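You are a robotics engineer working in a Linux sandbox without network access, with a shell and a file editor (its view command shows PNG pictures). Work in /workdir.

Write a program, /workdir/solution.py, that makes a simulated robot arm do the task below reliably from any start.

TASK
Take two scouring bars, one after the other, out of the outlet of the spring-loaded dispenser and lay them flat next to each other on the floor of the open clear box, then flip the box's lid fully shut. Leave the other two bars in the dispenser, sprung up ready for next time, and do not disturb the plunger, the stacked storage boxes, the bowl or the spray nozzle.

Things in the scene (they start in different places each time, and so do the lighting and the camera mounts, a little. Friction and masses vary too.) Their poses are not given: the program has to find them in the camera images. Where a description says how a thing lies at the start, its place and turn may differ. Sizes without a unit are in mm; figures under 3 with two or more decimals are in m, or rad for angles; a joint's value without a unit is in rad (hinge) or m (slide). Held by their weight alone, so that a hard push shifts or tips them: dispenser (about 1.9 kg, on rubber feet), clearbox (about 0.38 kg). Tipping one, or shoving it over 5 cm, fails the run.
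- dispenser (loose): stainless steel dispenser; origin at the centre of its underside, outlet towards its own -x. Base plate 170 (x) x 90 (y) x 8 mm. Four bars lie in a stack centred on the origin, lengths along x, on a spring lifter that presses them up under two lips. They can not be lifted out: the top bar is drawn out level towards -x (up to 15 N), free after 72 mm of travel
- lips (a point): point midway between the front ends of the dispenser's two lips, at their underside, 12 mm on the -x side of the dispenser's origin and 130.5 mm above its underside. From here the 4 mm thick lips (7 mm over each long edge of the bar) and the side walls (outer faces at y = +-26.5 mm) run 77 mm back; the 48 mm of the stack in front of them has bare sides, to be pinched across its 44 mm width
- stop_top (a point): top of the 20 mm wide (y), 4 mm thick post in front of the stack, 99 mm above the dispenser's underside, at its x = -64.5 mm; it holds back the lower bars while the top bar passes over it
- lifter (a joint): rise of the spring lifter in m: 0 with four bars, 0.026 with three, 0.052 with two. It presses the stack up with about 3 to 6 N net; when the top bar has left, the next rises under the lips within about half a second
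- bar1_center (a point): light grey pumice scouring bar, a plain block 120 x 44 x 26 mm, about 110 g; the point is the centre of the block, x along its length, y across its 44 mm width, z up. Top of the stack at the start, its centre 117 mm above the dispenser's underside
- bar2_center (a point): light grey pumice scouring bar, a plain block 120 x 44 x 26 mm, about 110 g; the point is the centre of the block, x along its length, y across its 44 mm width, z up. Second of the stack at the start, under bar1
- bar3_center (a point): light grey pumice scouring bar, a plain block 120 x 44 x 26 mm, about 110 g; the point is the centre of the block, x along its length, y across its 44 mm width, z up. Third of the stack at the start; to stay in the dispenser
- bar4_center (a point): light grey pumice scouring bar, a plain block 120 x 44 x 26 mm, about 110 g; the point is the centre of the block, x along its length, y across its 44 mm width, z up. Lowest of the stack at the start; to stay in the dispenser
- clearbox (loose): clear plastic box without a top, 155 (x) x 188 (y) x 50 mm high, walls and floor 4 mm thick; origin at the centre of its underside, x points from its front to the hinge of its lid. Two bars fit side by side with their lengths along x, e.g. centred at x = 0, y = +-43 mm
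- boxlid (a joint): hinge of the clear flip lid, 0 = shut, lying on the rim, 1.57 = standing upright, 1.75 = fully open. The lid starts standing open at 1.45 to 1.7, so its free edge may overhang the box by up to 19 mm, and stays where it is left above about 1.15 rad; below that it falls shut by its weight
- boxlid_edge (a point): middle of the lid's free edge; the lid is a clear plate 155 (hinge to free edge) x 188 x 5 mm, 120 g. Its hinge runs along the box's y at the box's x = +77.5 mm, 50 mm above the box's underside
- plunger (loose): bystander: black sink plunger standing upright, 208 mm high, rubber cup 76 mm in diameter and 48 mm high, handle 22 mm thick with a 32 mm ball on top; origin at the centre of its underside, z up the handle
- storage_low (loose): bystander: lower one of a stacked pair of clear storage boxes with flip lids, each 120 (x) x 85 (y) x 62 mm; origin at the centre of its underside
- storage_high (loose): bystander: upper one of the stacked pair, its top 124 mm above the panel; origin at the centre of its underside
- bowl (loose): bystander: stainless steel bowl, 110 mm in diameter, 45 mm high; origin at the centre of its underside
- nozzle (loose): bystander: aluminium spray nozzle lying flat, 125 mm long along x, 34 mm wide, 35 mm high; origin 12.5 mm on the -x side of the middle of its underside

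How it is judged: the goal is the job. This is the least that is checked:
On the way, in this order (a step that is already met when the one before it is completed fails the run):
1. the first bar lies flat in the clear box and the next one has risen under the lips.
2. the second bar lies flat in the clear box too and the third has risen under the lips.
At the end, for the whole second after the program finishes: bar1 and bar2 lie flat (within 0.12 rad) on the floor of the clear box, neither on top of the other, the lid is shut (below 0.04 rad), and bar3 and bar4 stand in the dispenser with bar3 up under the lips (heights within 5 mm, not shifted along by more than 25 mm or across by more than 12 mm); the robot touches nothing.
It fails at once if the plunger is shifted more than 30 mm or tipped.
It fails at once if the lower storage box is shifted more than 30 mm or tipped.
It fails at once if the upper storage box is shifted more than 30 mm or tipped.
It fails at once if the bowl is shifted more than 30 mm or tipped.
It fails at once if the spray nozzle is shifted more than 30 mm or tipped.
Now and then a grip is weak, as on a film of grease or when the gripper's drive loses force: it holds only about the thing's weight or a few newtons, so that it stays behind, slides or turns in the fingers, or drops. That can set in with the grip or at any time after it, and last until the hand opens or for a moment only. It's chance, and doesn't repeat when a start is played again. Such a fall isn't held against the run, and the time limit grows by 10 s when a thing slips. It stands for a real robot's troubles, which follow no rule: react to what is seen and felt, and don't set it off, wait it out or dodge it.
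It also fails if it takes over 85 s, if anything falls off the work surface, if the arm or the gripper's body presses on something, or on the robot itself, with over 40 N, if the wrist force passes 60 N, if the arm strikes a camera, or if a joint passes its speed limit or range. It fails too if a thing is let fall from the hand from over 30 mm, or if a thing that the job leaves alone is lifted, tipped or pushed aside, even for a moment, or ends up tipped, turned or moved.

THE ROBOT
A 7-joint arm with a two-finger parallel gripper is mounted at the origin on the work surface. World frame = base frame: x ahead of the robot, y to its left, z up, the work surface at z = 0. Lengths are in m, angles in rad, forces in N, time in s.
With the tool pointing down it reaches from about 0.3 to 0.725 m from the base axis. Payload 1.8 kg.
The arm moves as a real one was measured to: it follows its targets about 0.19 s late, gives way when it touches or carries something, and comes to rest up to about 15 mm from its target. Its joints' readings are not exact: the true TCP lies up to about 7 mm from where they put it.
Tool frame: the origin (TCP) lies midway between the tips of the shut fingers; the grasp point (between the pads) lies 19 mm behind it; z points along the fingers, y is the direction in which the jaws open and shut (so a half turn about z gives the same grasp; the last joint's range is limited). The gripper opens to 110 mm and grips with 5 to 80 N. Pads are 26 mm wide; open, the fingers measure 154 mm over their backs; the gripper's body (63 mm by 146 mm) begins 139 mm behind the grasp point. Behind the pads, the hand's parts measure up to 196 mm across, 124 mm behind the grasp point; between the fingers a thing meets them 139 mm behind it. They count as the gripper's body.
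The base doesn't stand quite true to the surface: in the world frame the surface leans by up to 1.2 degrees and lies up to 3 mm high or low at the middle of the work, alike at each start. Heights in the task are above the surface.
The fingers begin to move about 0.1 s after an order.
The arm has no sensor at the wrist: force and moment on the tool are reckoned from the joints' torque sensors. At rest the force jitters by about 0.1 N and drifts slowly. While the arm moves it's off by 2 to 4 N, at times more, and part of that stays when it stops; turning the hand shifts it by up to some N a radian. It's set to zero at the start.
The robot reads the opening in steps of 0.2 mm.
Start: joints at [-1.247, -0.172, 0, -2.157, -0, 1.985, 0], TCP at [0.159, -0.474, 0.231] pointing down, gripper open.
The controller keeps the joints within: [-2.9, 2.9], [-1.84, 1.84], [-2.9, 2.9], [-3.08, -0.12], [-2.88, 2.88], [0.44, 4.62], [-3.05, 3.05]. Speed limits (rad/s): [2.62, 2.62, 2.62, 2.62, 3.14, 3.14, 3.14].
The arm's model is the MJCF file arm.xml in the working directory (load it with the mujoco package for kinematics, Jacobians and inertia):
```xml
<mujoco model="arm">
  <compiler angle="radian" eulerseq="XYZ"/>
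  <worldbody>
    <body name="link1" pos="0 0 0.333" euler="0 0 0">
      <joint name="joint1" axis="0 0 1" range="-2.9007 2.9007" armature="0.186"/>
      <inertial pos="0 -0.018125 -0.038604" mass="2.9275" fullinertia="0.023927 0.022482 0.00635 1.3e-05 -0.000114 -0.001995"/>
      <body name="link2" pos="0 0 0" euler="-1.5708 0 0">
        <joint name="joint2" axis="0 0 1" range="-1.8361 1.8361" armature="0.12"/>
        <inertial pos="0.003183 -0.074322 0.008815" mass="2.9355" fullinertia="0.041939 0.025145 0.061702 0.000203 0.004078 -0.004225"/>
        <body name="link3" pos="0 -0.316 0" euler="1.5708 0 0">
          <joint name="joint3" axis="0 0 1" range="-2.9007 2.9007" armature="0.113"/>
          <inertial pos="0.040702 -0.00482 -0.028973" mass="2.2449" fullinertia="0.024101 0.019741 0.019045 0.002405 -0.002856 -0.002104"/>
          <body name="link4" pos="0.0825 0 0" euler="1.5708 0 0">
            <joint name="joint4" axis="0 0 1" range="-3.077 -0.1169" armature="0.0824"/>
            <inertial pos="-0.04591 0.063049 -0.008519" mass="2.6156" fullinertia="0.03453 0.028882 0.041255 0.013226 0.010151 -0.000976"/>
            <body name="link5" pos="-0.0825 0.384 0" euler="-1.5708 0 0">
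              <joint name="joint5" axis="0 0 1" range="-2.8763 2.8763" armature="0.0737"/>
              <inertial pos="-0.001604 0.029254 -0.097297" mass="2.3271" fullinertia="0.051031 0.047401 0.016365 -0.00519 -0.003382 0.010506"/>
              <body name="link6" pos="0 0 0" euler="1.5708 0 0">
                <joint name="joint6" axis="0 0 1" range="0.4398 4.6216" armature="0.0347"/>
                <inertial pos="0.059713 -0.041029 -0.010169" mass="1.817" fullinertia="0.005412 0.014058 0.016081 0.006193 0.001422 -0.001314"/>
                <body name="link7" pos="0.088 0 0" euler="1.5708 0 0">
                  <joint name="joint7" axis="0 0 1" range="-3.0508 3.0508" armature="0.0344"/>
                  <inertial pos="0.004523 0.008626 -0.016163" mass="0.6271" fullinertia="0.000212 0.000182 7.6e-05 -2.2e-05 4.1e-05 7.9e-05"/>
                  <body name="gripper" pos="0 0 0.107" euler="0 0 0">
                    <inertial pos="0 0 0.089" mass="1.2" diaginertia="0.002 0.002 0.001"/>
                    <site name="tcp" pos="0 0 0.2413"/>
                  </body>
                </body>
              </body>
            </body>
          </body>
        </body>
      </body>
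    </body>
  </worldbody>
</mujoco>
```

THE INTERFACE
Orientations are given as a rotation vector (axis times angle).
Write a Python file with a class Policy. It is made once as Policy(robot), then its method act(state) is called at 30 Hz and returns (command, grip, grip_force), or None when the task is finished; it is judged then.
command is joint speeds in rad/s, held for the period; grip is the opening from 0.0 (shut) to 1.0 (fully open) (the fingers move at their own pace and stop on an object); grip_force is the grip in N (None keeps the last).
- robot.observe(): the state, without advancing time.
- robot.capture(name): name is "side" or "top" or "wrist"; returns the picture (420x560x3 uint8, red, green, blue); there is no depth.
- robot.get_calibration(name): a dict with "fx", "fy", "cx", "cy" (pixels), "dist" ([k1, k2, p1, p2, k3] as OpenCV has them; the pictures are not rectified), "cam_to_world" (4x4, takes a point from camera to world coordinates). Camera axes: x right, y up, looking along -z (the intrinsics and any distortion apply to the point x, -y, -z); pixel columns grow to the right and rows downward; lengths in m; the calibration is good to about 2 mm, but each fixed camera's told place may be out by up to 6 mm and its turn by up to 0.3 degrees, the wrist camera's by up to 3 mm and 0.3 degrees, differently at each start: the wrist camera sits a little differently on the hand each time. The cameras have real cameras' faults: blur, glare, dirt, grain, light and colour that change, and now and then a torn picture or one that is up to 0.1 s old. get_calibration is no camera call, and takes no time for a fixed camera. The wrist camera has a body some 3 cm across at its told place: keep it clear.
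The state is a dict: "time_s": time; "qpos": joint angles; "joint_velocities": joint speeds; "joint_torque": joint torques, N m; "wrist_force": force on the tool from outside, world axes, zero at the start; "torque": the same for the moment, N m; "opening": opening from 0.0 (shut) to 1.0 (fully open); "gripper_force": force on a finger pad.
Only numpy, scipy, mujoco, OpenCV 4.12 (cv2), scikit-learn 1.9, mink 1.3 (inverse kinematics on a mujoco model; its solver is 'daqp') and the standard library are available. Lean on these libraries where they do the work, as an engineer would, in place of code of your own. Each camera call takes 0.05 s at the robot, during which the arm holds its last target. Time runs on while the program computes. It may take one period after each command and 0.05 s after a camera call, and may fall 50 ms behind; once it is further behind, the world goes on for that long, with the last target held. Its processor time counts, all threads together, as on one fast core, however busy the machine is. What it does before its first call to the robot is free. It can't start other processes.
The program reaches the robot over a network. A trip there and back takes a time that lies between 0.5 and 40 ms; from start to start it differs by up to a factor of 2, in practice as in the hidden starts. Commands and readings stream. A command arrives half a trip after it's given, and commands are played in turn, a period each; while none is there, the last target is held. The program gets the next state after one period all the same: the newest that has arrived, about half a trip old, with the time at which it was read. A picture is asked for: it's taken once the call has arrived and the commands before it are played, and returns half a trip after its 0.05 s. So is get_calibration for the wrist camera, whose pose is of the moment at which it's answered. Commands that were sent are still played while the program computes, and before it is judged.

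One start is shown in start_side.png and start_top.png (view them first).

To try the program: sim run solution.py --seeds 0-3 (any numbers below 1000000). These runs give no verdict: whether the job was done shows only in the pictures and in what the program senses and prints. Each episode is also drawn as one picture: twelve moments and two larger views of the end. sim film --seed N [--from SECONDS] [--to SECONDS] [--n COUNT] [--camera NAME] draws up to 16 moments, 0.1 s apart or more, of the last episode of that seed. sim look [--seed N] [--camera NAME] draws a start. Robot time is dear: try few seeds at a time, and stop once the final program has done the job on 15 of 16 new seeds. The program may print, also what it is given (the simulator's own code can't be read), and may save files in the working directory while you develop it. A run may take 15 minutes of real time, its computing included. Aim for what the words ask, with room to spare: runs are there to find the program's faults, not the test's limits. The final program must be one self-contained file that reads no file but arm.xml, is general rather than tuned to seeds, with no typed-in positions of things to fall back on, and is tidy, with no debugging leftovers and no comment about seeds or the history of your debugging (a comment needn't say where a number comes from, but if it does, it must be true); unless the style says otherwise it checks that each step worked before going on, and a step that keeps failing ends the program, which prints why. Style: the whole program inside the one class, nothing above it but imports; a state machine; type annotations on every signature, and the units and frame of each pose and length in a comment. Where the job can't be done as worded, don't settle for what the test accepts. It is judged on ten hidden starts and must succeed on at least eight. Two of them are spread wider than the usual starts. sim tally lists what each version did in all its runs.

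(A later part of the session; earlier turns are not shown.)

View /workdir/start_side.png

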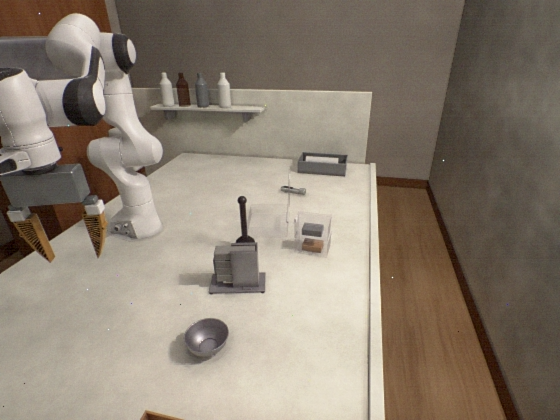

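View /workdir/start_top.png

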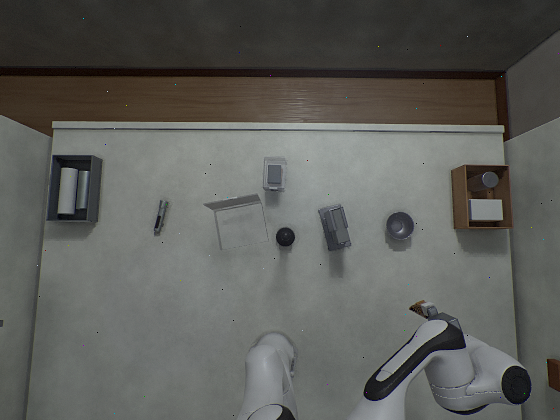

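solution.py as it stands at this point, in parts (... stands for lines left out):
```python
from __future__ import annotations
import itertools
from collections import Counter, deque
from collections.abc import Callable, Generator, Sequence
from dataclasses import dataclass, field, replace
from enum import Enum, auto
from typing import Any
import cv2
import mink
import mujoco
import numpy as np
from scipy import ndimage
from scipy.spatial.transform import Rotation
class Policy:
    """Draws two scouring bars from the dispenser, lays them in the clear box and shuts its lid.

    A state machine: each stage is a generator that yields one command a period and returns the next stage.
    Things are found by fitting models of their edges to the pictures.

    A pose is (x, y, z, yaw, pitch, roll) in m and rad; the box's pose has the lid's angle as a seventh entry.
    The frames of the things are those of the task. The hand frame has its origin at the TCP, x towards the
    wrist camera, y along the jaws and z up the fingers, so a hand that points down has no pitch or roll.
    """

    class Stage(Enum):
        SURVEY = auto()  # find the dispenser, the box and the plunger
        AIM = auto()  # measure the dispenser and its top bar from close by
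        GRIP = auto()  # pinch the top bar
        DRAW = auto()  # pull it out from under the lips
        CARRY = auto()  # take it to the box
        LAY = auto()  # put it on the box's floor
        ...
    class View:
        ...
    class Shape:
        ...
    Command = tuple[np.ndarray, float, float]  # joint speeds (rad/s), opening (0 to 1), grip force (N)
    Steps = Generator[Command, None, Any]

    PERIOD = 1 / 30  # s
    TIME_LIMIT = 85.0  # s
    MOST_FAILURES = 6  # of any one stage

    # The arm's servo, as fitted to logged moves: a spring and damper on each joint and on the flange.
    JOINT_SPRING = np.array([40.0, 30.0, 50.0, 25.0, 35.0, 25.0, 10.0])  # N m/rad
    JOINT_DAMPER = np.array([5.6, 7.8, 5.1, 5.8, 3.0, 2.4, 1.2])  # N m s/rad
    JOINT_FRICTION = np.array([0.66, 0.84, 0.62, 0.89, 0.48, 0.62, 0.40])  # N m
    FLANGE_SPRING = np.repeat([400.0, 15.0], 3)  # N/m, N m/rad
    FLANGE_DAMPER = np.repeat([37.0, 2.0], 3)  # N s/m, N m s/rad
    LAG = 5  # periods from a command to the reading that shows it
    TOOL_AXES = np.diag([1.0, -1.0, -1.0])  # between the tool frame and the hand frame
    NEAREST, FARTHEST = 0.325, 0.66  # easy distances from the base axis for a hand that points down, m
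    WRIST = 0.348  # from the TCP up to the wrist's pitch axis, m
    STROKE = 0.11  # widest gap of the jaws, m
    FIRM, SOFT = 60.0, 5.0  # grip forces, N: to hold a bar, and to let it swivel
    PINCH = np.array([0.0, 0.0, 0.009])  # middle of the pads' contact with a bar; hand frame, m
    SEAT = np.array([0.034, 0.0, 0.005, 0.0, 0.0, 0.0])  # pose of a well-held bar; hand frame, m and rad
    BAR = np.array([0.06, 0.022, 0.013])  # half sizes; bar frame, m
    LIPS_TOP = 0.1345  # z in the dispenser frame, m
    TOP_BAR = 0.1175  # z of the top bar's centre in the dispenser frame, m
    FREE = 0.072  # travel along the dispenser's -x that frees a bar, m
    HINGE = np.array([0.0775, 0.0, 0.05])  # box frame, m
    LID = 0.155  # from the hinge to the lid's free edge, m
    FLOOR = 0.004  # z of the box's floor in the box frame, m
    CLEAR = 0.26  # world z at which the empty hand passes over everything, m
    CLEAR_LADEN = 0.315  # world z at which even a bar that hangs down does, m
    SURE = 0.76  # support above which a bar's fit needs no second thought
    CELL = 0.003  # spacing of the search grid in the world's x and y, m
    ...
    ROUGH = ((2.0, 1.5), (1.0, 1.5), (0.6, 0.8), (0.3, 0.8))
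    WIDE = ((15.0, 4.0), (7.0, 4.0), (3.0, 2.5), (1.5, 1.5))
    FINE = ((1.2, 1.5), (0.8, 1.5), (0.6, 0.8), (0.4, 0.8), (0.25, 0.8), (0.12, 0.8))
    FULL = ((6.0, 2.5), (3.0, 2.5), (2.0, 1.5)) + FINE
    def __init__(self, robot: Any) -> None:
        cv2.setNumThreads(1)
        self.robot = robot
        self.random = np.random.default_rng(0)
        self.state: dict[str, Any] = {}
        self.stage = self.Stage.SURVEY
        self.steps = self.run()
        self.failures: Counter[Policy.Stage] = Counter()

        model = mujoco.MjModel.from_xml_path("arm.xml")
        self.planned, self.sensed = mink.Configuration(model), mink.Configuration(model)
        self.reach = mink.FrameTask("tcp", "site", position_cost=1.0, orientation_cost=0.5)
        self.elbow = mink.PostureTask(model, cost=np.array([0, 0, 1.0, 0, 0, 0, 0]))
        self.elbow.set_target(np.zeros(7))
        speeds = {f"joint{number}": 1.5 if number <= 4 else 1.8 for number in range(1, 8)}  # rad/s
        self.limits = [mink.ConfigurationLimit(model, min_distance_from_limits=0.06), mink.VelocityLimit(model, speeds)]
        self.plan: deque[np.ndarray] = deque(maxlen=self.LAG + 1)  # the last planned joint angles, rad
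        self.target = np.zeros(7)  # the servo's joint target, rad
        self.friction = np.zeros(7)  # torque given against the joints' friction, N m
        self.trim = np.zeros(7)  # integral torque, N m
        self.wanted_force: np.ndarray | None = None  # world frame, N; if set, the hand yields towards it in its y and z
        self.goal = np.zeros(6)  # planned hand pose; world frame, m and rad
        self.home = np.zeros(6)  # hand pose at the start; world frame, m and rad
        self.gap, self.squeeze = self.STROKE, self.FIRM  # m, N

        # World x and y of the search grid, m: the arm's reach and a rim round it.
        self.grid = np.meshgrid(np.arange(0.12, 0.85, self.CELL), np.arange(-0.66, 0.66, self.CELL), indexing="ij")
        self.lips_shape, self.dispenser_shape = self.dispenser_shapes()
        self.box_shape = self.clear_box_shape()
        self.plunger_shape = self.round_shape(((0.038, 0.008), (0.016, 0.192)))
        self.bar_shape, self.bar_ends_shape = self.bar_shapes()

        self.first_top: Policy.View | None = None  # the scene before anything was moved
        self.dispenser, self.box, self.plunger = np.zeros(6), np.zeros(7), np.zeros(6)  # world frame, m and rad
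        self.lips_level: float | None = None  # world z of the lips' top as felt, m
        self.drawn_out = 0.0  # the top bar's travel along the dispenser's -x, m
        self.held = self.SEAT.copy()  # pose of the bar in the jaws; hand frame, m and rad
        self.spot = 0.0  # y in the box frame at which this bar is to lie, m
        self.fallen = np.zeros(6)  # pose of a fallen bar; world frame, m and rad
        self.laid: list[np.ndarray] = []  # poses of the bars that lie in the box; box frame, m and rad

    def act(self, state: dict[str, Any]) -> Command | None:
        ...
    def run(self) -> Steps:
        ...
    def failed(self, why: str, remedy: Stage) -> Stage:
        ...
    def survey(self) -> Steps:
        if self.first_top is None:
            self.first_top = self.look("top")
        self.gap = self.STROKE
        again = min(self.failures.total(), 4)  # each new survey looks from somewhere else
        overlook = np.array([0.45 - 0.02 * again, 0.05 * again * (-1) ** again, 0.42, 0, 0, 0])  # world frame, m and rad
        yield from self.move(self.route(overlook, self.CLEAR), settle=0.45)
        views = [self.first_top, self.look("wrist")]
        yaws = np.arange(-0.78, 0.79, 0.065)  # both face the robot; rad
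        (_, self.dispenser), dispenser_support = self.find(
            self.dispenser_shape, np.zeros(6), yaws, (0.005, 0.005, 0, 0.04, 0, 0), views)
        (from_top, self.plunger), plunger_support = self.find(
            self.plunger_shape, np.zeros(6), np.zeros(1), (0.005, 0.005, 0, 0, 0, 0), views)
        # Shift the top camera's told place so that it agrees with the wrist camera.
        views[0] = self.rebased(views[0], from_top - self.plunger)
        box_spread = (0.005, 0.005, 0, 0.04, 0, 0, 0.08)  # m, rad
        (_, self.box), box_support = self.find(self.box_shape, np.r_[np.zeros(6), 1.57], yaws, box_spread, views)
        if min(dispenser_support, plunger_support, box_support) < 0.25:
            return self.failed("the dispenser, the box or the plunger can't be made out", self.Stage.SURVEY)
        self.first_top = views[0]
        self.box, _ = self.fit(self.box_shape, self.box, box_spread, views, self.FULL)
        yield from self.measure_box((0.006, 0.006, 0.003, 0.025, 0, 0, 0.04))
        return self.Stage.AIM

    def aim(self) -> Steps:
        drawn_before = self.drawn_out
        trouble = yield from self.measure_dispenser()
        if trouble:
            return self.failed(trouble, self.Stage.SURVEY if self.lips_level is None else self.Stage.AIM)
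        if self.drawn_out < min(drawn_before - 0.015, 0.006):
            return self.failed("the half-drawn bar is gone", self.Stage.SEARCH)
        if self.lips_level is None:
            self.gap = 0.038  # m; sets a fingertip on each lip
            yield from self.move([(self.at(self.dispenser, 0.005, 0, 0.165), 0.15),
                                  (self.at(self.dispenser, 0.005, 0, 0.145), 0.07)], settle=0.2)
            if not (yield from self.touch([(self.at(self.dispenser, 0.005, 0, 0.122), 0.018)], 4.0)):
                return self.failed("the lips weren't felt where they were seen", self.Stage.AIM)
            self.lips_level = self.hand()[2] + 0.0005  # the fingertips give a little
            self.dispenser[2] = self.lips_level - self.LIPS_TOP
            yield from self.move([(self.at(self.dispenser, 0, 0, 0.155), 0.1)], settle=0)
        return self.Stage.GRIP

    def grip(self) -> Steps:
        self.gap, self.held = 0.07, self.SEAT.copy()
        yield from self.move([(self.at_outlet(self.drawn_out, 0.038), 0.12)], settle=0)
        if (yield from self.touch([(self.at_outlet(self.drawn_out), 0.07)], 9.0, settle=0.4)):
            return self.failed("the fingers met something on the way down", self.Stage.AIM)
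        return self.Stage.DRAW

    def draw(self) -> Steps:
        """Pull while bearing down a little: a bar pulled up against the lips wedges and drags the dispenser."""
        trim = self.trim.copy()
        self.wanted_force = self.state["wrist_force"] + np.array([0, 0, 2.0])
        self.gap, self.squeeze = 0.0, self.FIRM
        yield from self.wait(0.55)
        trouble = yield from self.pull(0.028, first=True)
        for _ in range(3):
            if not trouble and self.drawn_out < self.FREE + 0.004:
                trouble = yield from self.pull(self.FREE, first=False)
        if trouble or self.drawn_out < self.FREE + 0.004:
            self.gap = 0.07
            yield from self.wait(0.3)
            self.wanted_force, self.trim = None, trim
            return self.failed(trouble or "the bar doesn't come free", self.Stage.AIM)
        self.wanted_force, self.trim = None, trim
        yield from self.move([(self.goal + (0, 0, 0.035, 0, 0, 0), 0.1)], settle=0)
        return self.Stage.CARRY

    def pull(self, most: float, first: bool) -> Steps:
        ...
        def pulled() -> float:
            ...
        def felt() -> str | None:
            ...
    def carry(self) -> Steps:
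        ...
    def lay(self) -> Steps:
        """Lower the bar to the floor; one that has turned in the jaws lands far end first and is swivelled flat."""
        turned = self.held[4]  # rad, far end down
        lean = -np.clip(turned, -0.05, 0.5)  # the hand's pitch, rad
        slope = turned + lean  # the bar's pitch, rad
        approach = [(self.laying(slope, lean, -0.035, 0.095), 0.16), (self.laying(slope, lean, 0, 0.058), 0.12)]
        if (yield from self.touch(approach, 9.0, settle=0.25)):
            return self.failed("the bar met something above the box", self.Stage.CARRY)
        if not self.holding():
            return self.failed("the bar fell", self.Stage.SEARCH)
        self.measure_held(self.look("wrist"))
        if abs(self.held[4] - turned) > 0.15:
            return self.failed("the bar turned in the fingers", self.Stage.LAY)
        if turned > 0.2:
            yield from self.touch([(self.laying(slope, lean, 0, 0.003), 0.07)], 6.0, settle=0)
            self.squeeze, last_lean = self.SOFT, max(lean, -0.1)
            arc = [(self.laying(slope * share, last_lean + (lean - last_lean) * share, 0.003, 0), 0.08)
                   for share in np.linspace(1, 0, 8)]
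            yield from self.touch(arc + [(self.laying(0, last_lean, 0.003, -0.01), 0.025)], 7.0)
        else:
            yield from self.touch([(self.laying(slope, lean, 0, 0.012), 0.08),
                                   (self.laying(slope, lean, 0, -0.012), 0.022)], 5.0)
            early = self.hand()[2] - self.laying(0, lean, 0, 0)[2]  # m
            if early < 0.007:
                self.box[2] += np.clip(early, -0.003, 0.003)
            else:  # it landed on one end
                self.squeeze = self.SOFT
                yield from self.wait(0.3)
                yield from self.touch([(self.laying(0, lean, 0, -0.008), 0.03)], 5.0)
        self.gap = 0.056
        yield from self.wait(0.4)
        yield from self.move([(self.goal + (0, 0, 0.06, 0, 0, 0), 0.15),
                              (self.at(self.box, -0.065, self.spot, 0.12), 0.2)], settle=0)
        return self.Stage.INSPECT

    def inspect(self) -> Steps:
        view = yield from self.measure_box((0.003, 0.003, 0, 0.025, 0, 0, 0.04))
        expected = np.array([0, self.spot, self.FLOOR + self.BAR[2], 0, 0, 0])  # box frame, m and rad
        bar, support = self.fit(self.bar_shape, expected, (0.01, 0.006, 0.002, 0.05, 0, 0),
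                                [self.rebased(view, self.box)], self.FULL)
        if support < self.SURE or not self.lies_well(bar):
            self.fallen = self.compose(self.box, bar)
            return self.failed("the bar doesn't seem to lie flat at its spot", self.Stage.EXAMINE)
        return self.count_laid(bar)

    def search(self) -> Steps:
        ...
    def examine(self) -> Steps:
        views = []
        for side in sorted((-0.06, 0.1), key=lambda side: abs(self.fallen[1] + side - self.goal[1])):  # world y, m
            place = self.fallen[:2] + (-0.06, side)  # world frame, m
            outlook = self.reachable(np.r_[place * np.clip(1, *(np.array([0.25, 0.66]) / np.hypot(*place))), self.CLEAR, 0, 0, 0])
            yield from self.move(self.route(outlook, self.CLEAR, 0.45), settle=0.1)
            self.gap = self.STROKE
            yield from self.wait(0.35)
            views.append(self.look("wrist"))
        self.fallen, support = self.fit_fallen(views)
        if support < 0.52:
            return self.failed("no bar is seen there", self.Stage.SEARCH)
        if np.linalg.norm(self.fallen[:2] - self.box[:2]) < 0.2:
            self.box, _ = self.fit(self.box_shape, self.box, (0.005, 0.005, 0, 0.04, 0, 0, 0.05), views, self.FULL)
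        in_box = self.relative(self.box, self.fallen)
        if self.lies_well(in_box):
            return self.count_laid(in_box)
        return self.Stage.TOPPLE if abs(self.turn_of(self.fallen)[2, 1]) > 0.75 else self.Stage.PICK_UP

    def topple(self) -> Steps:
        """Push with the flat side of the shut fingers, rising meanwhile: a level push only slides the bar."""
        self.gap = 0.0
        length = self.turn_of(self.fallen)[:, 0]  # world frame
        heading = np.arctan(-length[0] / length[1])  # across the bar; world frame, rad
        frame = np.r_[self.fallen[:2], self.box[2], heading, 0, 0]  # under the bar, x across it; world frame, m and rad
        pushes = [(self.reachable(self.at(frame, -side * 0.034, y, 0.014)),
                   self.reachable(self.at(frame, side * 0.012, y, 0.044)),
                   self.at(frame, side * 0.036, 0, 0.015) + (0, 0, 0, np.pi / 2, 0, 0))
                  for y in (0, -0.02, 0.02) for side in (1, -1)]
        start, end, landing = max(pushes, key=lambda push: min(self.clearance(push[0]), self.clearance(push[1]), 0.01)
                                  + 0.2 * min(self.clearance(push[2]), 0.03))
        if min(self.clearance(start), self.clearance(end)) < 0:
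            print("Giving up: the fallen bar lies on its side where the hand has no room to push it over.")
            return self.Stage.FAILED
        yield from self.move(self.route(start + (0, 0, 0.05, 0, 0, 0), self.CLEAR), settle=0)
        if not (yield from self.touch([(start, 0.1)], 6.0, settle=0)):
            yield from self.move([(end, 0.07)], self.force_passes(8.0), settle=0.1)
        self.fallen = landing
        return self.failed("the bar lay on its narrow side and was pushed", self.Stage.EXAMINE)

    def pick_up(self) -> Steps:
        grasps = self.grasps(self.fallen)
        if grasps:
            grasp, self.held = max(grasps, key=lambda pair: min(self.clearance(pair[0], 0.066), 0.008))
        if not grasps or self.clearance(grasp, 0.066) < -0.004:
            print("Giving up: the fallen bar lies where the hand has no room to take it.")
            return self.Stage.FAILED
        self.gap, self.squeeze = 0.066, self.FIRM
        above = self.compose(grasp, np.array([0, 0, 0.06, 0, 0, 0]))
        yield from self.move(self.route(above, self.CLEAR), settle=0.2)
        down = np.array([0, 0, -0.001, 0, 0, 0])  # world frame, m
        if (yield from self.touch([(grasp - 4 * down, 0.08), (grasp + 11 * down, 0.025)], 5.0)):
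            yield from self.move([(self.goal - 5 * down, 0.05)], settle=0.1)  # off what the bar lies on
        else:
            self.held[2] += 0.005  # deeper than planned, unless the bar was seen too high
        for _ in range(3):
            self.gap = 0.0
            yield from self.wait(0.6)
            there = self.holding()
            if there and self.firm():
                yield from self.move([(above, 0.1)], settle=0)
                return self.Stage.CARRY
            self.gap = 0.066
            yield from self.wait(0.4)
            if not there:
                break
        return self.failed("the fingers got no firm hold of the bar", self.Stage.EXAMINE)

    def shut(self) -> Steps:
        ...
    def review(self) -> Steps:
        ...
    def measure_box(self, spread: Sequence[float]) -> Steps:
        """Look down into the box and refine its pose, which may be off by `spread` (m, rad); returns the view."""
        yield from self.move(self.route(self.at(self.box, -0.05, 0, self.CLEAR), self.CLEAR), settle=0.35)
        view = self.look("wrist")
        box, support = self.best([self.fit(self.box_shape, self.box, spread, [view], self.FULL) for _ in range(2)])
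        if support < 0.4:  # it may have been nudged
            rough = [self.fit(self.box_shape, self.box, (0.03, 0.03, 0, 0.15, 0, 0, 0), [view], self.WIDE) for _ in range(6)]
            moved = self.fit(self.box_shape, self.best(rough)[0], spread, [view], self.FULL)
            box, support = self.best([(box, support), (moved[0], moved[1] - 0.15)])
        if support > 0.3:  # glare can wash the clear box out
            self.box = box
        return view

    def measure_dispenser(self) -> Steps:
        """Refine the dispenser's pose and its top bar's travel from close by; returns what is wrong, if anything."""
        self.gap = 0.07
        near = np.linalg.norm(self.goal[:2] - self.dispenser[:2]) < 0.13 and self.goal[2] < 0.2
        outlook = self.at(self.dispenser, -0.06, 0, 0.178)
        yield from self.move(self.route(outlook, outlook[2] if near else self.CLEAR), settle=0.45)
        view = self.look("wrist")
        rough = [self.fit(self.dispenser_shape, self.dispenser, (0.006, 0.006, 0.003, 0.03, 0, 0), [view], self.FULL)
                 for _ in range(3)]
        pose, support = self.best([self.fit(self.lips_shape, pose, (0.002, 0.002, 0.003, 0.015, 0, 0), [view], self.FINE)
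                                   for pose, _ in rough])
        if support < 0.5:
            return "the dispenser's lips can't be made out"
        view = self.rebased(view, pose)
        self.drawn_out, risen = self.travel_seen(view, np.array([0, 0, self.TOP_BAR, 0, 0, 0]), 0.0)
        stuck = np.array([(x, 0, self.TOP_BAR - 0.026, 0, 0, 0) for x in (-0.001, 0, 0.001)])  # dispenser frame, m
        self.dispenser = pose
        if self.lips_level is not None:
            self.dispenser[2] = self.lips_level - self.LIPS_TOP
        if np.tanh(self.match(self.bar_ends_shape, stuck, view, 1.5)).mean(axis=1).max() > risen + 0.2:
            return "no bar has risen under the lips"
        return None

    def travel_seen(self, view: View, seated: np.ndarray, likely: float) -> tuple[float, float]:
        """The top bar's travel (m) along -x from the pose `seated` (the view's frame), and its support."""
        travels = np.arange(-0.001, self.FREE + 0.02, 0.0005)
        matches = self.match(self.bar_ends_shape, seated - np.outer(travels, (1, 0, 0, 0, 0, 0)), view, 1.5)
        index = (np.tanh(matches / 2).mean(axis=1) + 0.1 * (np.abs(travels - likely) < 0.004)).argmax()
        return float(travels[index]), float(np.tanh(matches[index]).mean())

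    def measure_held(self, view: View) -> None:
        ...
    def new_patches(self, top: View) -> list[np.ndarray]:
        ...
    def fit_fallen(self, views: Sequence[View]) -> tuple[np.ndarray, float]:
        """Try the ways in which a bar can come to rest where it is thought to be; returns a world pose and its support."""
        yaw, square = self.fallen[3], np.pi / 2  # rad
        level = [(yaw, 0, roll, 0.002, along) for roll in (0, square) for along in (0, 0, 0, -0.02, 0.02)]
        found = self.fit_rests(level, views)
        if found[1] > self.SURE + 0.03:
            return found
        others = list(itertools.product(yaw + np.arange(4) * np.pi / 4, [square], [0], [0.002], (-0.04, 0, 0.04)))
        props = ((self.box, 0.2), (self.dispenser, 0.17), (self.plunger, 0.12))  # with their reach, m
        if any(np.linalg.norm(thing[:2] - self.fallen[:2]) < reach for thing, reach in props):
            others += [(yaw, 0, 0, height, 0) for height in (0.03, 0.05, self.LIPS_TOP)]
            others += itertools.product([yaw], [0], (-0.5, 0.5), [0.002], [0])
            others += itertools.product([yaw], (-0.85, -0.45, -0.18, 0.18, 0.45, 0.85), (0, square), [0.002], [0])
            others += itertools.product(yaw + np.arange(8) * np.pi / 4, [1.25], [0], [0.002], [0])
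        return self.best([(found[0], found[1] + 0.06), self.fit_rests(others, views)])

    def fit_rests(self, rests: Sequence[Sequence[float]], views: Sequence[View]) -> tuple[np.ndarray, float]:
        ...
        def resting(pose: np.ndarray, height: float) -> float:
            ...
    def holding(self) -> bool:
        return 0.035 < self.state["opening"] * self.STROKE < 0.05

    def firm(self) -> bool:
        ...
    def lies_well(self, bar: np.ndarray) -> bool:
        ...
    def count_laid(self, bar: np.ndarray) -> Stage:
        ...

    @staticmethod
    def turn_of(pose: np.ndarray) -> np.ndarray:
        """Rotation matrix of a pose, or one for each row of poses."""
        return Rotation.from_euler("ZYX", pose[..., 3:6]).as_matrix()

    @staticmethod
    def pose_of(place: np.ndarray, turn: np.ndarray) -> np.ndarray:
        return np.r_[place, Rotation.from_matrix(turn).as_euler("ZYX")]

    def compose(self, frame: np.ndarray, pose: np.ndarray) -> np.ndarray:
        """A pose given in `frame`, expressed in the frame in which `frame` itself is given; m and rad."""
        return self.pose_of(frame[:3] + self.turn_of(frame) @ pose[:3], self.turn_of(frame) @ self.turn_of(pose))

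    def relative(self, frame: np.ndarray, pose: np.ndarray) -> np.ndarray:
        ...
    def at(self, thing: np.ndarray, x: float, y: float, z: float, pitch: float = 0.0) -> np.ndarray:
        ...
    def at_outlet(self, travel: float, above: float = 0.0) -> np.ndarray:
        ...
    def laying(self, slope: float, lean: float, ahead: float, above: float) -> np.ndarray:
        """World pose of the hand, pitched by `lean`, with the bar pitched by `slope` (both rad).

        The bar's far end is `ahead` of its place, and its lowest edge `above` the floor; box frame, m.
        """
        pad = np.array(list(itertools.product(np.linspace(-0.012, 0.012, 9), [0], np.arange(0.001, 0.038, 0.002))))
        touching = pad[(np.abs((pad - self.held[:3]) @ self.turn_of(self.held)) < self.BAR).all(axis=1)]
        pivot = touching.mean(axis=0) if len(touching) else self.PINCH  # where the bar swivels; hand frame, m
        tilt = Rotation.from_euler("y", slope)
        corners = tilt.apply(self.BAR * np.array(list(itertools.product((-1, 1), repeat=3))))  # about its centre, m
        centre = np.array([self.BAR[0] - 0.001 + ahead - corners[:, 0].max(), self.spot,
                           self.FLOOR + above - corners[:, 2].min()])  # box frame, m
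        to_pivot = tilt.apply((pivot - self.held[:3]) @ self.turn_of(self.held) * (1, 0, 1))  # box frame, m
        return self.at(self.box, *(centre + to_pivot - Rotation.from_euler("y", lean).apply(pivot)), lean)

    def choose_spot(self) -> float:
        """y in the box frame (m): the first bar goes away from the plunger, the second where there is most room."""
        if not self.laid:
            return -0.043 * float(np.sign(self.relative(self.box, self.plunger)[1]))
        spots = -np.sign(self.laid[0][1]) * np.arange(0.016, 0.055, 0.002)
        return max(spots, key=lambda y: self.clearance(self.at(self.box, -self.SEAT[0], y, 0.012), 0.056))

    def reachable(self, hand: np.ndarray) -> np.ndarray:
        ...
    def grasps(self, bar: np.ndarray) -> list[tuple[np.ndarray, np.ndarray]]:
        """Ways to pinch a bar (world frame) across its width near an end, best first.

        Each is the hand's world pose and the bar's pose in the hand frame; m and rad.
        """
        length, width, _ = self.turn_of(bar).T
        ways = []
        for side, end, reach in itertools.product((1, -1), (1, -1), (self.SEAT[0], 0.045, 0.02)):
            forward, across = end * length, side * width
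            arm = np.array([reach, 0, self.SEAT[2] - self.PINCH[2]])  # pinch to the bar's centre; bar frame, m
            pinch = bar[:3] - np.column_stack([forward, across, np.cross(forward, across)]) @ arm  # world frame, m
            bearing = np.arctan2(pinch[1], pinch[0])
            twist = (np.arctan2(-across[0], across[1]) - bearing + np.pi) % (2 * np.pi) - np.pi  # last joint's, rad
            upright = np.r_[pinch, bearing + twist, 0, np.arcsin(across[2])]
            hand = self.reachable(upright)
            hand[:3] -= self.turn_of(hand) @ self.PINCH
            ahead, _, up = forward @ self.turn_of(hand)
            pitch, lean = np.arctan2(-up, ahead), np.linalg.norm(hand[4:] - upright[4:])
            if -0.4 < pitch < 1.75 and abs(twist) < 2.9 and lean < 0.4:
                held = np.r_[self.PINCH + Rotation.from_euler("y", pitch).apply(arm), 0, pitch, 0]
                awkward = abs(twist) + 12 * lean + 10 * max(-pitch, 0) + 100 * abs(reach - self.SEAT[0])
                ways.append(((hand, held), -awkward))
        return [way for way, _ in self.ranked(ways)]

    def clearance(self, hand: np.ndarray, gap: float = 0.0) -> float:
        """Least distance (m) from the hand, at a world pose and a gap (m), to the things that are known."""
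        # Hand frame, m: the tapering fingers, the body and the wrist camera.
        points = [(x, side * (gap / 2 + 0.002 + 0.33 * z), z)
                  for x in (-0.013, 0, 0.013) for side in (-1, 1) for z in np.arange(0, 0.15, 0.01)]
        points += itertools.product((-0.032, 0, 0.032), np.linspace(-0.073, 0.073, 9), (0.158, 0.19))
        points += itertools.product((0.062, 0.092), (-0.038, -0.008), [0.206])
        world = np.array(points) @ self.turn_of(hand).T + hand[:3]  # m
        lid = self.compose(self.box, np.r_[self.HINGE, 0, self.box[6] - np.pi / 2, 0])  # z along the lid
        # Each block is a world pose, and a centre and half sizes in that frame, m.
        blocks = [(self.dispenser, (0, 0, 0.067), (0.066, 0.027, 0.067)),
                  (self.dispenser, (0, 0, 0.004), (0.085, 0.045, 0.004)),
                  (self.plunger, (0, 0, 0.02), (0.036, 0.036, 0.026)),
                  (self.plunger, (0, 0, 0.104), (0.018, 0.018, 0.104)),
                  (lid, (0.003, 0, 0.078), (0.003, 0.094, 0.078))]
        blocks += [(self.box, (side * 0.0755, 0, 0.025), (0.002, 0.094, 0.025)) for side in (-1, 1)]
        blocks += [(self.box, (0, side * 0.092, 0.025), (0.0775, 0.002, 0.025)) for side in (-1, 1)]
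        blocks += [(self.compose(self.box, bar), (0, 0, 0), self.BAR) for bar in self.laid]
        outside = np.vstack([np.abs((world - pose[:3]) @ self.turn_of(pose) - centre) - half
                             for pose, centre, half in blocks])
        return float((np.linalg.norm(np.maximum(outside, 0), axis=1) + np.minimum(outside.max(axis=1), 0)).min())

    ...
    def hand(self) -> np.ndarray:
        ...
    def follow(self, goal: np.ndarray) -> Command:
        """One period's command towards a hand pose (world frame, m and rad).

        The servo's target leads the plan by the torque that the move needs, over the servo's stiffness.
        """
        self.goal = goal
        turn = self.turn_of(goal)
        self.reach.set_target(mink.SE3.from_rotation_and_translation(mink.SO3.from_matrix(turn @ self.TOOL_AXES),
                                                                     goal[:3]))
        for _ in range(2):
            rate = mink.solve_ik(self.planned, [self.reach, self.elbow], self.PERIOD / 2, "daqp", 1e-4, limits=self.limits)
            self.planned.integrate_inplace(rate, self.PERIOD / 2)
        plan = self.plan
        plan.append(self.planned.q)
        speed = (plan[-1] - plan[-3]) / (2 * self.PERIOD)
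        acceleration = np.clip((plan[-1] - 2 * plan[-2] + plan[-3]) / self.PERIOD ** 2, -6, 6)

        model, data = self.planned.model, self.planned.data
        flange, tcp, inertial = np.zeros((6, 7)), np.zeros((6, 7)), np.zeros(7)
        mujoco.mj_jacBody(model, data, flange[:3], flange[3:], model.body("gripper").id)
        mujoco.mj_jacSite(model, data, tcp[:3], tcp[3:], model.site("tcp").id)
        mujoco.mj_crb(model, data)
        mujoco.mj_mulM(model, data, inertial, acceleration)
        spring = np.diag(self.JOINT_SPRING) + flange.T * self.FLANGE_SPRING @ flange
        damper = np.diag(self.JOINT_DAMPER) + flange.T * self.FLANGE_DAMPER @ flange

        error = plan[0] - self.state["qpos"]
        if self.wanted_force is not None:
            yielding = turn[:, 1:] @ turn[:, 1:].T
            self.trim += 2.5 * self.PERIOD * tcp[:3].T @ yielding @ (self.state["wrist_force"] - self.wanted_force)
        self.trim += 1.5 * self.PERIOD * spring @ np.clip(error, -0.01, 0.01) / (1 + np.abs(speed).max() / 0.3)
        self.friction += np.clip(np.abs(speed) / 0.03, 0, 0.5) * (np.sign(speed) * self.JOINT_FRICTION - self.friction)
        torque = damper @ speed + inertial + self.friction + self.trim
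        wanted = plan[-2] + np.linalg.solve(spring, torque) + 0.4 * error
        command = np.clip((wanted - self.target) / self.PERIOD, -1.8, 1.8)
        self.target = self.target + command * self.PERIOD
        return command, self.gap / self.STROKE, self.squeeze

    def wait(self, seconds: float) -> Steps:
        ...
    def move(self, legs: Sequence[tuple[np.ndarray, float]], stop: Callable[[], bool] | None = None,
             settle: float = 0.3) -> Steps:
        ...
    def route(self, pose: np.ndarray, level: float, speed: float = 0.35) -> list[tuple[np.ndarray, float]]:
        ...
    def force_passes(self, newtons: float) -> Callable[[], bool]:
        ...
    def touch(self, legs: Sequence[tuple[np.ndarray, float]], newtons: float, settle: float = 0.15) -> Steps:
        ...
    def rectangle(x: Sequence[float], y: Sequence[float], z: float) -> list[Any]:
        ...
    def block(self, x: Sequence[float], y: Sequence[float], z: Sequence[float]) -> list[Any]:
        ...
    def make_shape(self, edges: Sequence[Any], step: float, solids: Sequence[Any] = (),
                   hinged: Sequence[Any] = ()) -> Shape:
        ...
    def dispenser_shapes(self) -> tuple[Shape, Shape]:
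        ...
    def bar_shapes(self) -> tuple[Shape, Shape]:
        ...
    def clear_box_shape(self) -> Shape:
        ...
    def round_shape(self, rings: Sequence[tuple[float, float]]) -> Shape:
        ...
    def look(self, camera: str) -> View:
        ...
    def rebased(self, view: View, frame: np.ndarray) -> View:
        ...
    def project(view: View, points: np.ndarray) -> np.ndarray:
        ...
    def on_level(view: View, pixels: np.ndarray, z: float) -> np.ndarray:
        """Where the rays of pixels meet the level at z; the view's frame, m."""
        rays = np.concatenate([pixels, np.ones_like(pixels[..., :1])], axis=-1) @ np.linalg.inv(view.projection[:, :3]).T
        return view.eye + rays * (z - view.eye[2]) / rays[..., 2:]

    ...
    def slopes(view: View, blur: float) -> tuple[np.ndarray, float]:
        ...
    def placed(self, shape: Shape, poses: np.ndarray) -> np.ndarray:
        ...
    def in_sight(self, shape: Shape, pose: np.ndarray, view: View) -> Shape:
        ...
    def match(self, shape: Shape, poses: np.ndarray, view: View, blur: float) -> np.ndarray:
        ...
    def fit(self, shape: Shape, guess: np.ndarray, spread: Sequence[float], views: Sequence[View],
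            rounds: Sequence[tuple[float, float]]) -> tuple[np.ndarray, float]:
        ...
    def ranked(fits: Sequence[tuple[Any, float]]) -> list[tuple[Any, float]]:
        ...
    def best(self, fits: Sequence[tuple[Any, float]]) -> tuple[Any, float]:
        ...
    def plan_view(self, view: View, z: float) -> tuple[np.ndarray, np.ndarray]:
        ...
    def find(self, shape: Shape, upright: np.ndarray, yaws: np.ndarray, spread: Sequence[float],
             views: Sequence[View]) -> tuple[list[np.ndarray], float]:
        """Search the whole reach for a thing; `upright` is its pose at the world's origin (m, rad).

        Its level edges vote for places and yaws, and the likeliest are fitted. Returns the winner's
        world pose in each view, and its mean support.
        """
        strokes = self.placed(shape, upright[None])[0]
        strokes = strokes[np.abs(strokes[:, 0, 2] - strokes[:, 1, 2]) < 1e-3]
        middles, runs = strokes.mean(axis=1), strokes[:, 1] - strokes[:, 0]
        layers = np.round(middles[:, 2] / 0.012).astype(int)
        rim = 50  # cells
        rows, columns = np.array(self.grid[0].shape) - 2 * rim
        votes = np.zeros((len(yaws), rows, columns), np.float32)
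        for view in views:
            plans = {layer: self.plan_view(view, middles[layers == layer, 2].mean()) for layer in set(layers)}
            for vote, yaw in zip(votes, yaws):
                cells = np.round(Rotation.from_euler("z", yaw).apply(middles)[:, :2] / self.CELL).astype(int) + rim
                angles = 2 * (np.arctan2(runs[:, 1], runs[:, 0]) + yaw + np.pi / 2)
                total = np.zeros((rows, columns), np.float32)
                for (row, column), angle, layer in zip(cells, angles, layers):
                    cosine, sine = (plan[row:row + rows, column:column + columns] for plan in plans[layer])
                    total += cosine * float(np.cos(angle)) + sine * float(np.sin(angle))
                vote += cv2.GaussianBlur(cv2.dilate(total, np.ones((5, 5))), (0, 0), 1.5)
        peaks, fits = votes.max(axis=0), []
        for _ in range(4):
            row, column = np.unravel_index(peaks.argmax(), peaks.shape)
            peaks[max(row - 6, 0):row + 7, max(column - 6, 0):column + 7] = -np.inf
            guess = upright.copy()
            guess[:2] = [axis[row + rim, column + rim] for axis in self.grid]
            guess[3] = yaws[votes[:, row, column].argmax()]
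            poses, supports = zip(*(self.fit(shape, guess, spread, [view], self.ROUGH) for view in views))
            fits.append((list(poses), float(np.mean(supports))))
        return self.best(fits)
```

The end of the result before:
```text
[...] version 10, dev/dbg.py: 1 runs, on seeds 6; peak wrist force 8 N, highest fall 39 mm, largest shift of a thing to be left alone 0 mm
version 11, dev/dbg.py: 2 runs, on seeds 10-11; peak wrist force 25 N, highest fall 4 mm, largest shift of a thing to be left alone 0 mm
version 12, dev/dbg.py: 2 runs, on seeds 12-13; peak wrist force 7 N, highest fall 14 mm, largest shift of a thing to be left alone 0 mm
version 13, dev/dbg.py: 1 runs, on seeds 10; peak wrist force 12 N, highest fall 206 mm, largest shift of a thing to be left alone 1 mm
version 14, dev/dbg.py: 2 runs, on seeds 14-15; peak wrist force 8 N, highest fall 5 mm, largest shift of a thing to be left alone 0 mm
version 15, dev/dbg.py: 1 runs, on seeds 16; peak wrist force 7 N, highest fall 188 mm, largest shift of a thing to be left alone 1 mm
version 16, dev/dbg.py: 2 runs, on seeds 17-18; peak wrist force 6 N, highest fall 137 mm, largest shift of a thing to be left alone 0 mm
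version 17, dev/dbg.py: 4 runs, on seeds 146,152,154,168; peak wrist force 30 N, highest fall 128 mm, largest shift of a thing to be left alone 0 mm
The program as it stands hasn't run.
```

```bash
cd /workdir && cat dev/ed.py; cp solution.py dev/sol_before_e12.py; python - <<'E'
s=open('solution.py').read()
def r(a,b):
    global s
    assert s.count(a)==1,(s.count(a),a)
    s=s.replace(a,b)
r("if support < self.SURE or not self.lies_well(bar):","if support < 0.65 or not self.lies_well(bar):")
r("if support < 0.52:","if support < 0.43:")
r("# The arm's servo, as fitted to logged moves: a spring and damper on each joint and on the flange.",
  "# A model of the arm's servo: a spring and a damper on each joint and on the flange.")
r("""        overlook = np.array([0.45 - 0.02 * again, 0.05 * again * (-1) ** again, 0.42, 0, 0, 0])  # world frame, m and rad
""","""        aside = 0.05 * again * (-1) ** again  # world y, m
        overlook = np.array([0.45 - 0.02 * again, aside, 0.42, 0, 0, 0])  # world frame, m and rad
""")
r("""            outlook = self.reachable(np.r_[place * np.clip(1, *(np.array([0.25, 0.66]) / np.hypot(*place))), self.CLEAR, 0, 0, 0])
""","""            radius = np.hypot(*place)  # from the base axis, m
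            place *= np.clip(radius, 0.25, self.FARTHEST) / radius
            outlook = self.reachable(np.r_[place, self.CLEAR, 0, 0, 0])  # world frame, m and rad
""")
r("""        pose, support = self.best([self.fit(self.lips_shape, pose, (0.002, 0.002, 0.003, 0.015, 0, 0), [view], self.FINE)
                                   for pose, _ in rough])
""","""        spread = (0.002, 0.002, 0.003, 0.015, 0, 0)  # m, rad
        pose, support = self.best([self.fit(self.lips_shape, pose, spread, [view], self.FINE) for pose, _ in rough])
""")
r("""            rough = [self.fit(self.box_shape, self.box, (0.03, 0.03, 0, 0.15, 0, 0, 0), [view], self.WIDE) for _ in range(6)]
""","""            far = (0.03, 0.03, 0, 0.15, 0, 0, 0)  # m, rad
            rough = [self.fit(self.box_shape, self.box, far, [view], self.WIDE) for _ in range(6)]
""")
r('''"""Try the ways in which a bar can come to rest where it is thought to be; returns a world pose and its support."""''',
  '''"""Try the ways a bar can rest where it is thought to be; returns its world pose (m, rad) and support."""''')
r("""            rate = mink.solve_ik(self.planned, [self.reach, self.elbow], self.PERIOD / 2, "daqp", 1e-4, limits=self.limits)
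""","""            rate = mink.solve_ik(self.planned, [self.reach, self.elbow], self.PERIOD / 2, "daqp",
                                 damping=1e-4, limits=self.limits)
""")
r("""        rays = np.concatenate([pixels, np.ones_like(pixels[..., :1])], axis=-1) @ np.linalg.inv(view.projection[:, :3]).T
""","""        homogeneous = np.concatenate([pixels, np.ones_like(pixels[..., :1])], axis=-1)
        rays = homogeneous @ np.linalg.inv(view.projection[:, :3]).T
""")
r("""    wrist camera, y along the jaws and z up the fingers, so a hand that points down has no pitch or roll.
""","""    wrist camera, y along the jaws and z up the fingers, so a hand that points down has no pitch or roll.
    Throughout, lengths are in m, angles in rad, speeds in m/s and forces in N. The figures in a call
    `at(thing, x, y, z)` are in that thing's frame, and the pose that it returns is in the world frame.
""")
r("above = self.compose(grasp, np.array([0, 0, 0.06, 0, 0, 0]))","above = self.at(grasp, 0, 0, 0.06)  # world frame, m and rad")
r("outlook = self.at(self.dispenser, -0.06, 0, 0.178)","outlook = self.at(self.dispenser, -0.06, 0, 0.178)  # world frame, m and rad")
r("""        self.gap = 0.07
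        near =""","""        self.gap = 0.07  # m
        near =""")
r("""        self.gap = 0.056
""","""        self.gap = 0.056  # m; just lets go of the bar
""")
r("self.gap, self.held = 0.07, self.SEAT.copy()","self.gap, self.held = 0.07, self.SEAT.copy()  # m; hand frame, m and rad")
r("""            self.gap = 0.07
            yield""","""            self.gap = 0.07  # m
            yield""")
r("self.gap, self.squeeze = 0.066, self.FIRM","self.gap, self.squeeze = 0.066, self.FIRM  # m, N")
r("""            self.gap = 0.066
""","""            self.gap = 0.066  # m
""")
r("self.lips_level = self.hand()[2] + 0.0005  # the fingertips give a little","self.lips_level = self.hand()[2] + 0.0005  # world z, m; the fingertips give a little")
r("self.held[2] += 0.005  # deeper than planned, unless the bar was seen too high","self.held[2] += 0.005  # hand frame, m; the fingers went deeper than planned")
r("""        approach = [(self.laying(slope, lean, -0.035""","""        approach = [(self.laying(slope, lean, -0.035""")
r("early = self.hand()[2] - self.laying(0, lean, 0, 0)[2]  # m","early = self.hand()[2] - self.laying(0, lean, 0, 0)[2]  # world z, m")
r("travels = np.arange(-0.001, self.FREE + 0.02, 0.0005)","travels = np.arange(-0.001, self.FREE + 0.02, 0.0005)  # m")
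r("        pad = np.array(list(itertools.product(np.linspace(-0.012","        # Points on a pad; hand frame, m.\n        pad = np.array(list(itertools.product(np.linspace(-0.012")
r("spots = -np.sign(self.laid[0][1]) * np.arange(0.016, 0.055, 0.002)","spots = -np.sign(self.laid[0][1]) * np.arange(0.016, 0.055, 0.002)  # box frame, m")
r("upright = np.r_[pinch, bearing + twist, 0, np.arcsin(across[2])]","upright = np.r_[pinch, bearing + twist, 0, np.arcsin(across[2])]  # world frame, m and rad")
r("""                held = np.r_[self.PINCH + Rotation.from_euler("y", pitch).apply(arm), 0, pitch, 0]
""","""                held = np.r_[self.PINCH + Rotation.from_euler("y", pitch).apply(arm), 0, pitch, 0]  # hand frame
""")
r("world = np.array(points) @ self.turn_of(hand).T + hand[:3]  # m","world = np.array(points) @ self.turn_of(hand).T + hand[:3]  # world frame, m")
r("self.box[6] - np.pi / 2, 0])  # z along the lid","self.box[6] - np.pi / 2, 0])  # world pose, z up the lid")
r("""        return 0.035 < self.state["opening"] * self.STROKE < 0.05
""","""        \"\"\"Whether the jaws' gap (m) is about a bar's width.\"\"\"
        return 0.035 < self.state["opening"] * self.STROKE < 0.05
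""")
r("""    def pose_of(place: np.ndarray, turn: np.ndarray) -> np.ndarray:
""","""    def pose_of(place: np.ndarray, turn: np.ndarray) -> np.ndarray:
        \"\"\"The pose (m, rad) of a place and a rotation matrix, in the frame of both.\"\"\"
""")
r("""        self.plunger_shape = self.round_shape(((0.038, 0.008), (0.016, 0.192)))
""","""        self.plunger_shape = self.round_shape(((0.038, 0.008), (0.016, 0.192)))  # cup and ball; plunger frame, m
""")
r("""        self.wanted_force = self.state["wrist_force"] + np.array([0, 0, 2.0])""","""        self.wanted_force = self.state["wrist_force"] + np.array([0, 0, 2.0])  # world frame, N""")
r("""        pushes = [(self.reachable""","""        # Each push is the hand's start and end, and where the bar lands; world frame, m and rad.
        pushes = [(self.reachable""")
r("""        level = [(yaw, 0, roll""","""        level = [(yaw, 0, roll""")
r("        middles, runs = strokes.mean(axis=1), strokes[:, 1] - strokes[:, 0]\n","        middles, runs = strokes.mean(axis=1), strokes[:, 1] - strokes[:, 0]  # world frame, m\n")
open('solution.py','w').write(s)
E
awk 'length>120{print FILENAME": "FNR": "length}' solution.py; python -m pyflakes solution.py 2>&1 | head; python - <<'E'
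import ast
t=ast.parse(open('/workdir/solution.py').read())
print([type(n).__name__ for n in t.body])
names=set()
for n in ast.walk(t):
    if isinstance(n,ast.FunctionDef):
        if n.returns is None or any(a.annotation is None and a.arg!='self' for a in n.args.args): print('unannotated',n.name)
        names.add(n.name)
s=open('/workdir/solution.py').read()
import re
for n in names|set(re.findall(r'^    ([A-Z_]+) =',s,re.M)):
    if len(re.findall(r'\b'+n+r'\b',s))<2: print('unused',n)
E
```

```text
class Ed:
    def __init__(s): s.s=open('/workdir/solution.py').read()
    def r(s,a,b):
        assert s.s.count(a)==1,(s.s.count(a),a); s.s=s.s.replace(a,b)
    def between(s,a,b,new):
        assert s.s.count(a)==1,(s.s.count(a),a); i=s.s.index(a); j=s.s.index(b,i+1); s.s=s.s[:i]+new+s.s[j:]
    def save(s): open('/workdir/solution.py','w').write(s.s)
['ImportFrom', 'Import', 'ImportFrom', 'ImportFrom', 'ImportFrom', 'ImportFrom', 'ImportFrom', 'Import', 'Import', 'Import', 'Import', 'ImportFrom', 'ImportFrom', 'ClassDef']
unused __init__
unused act
```

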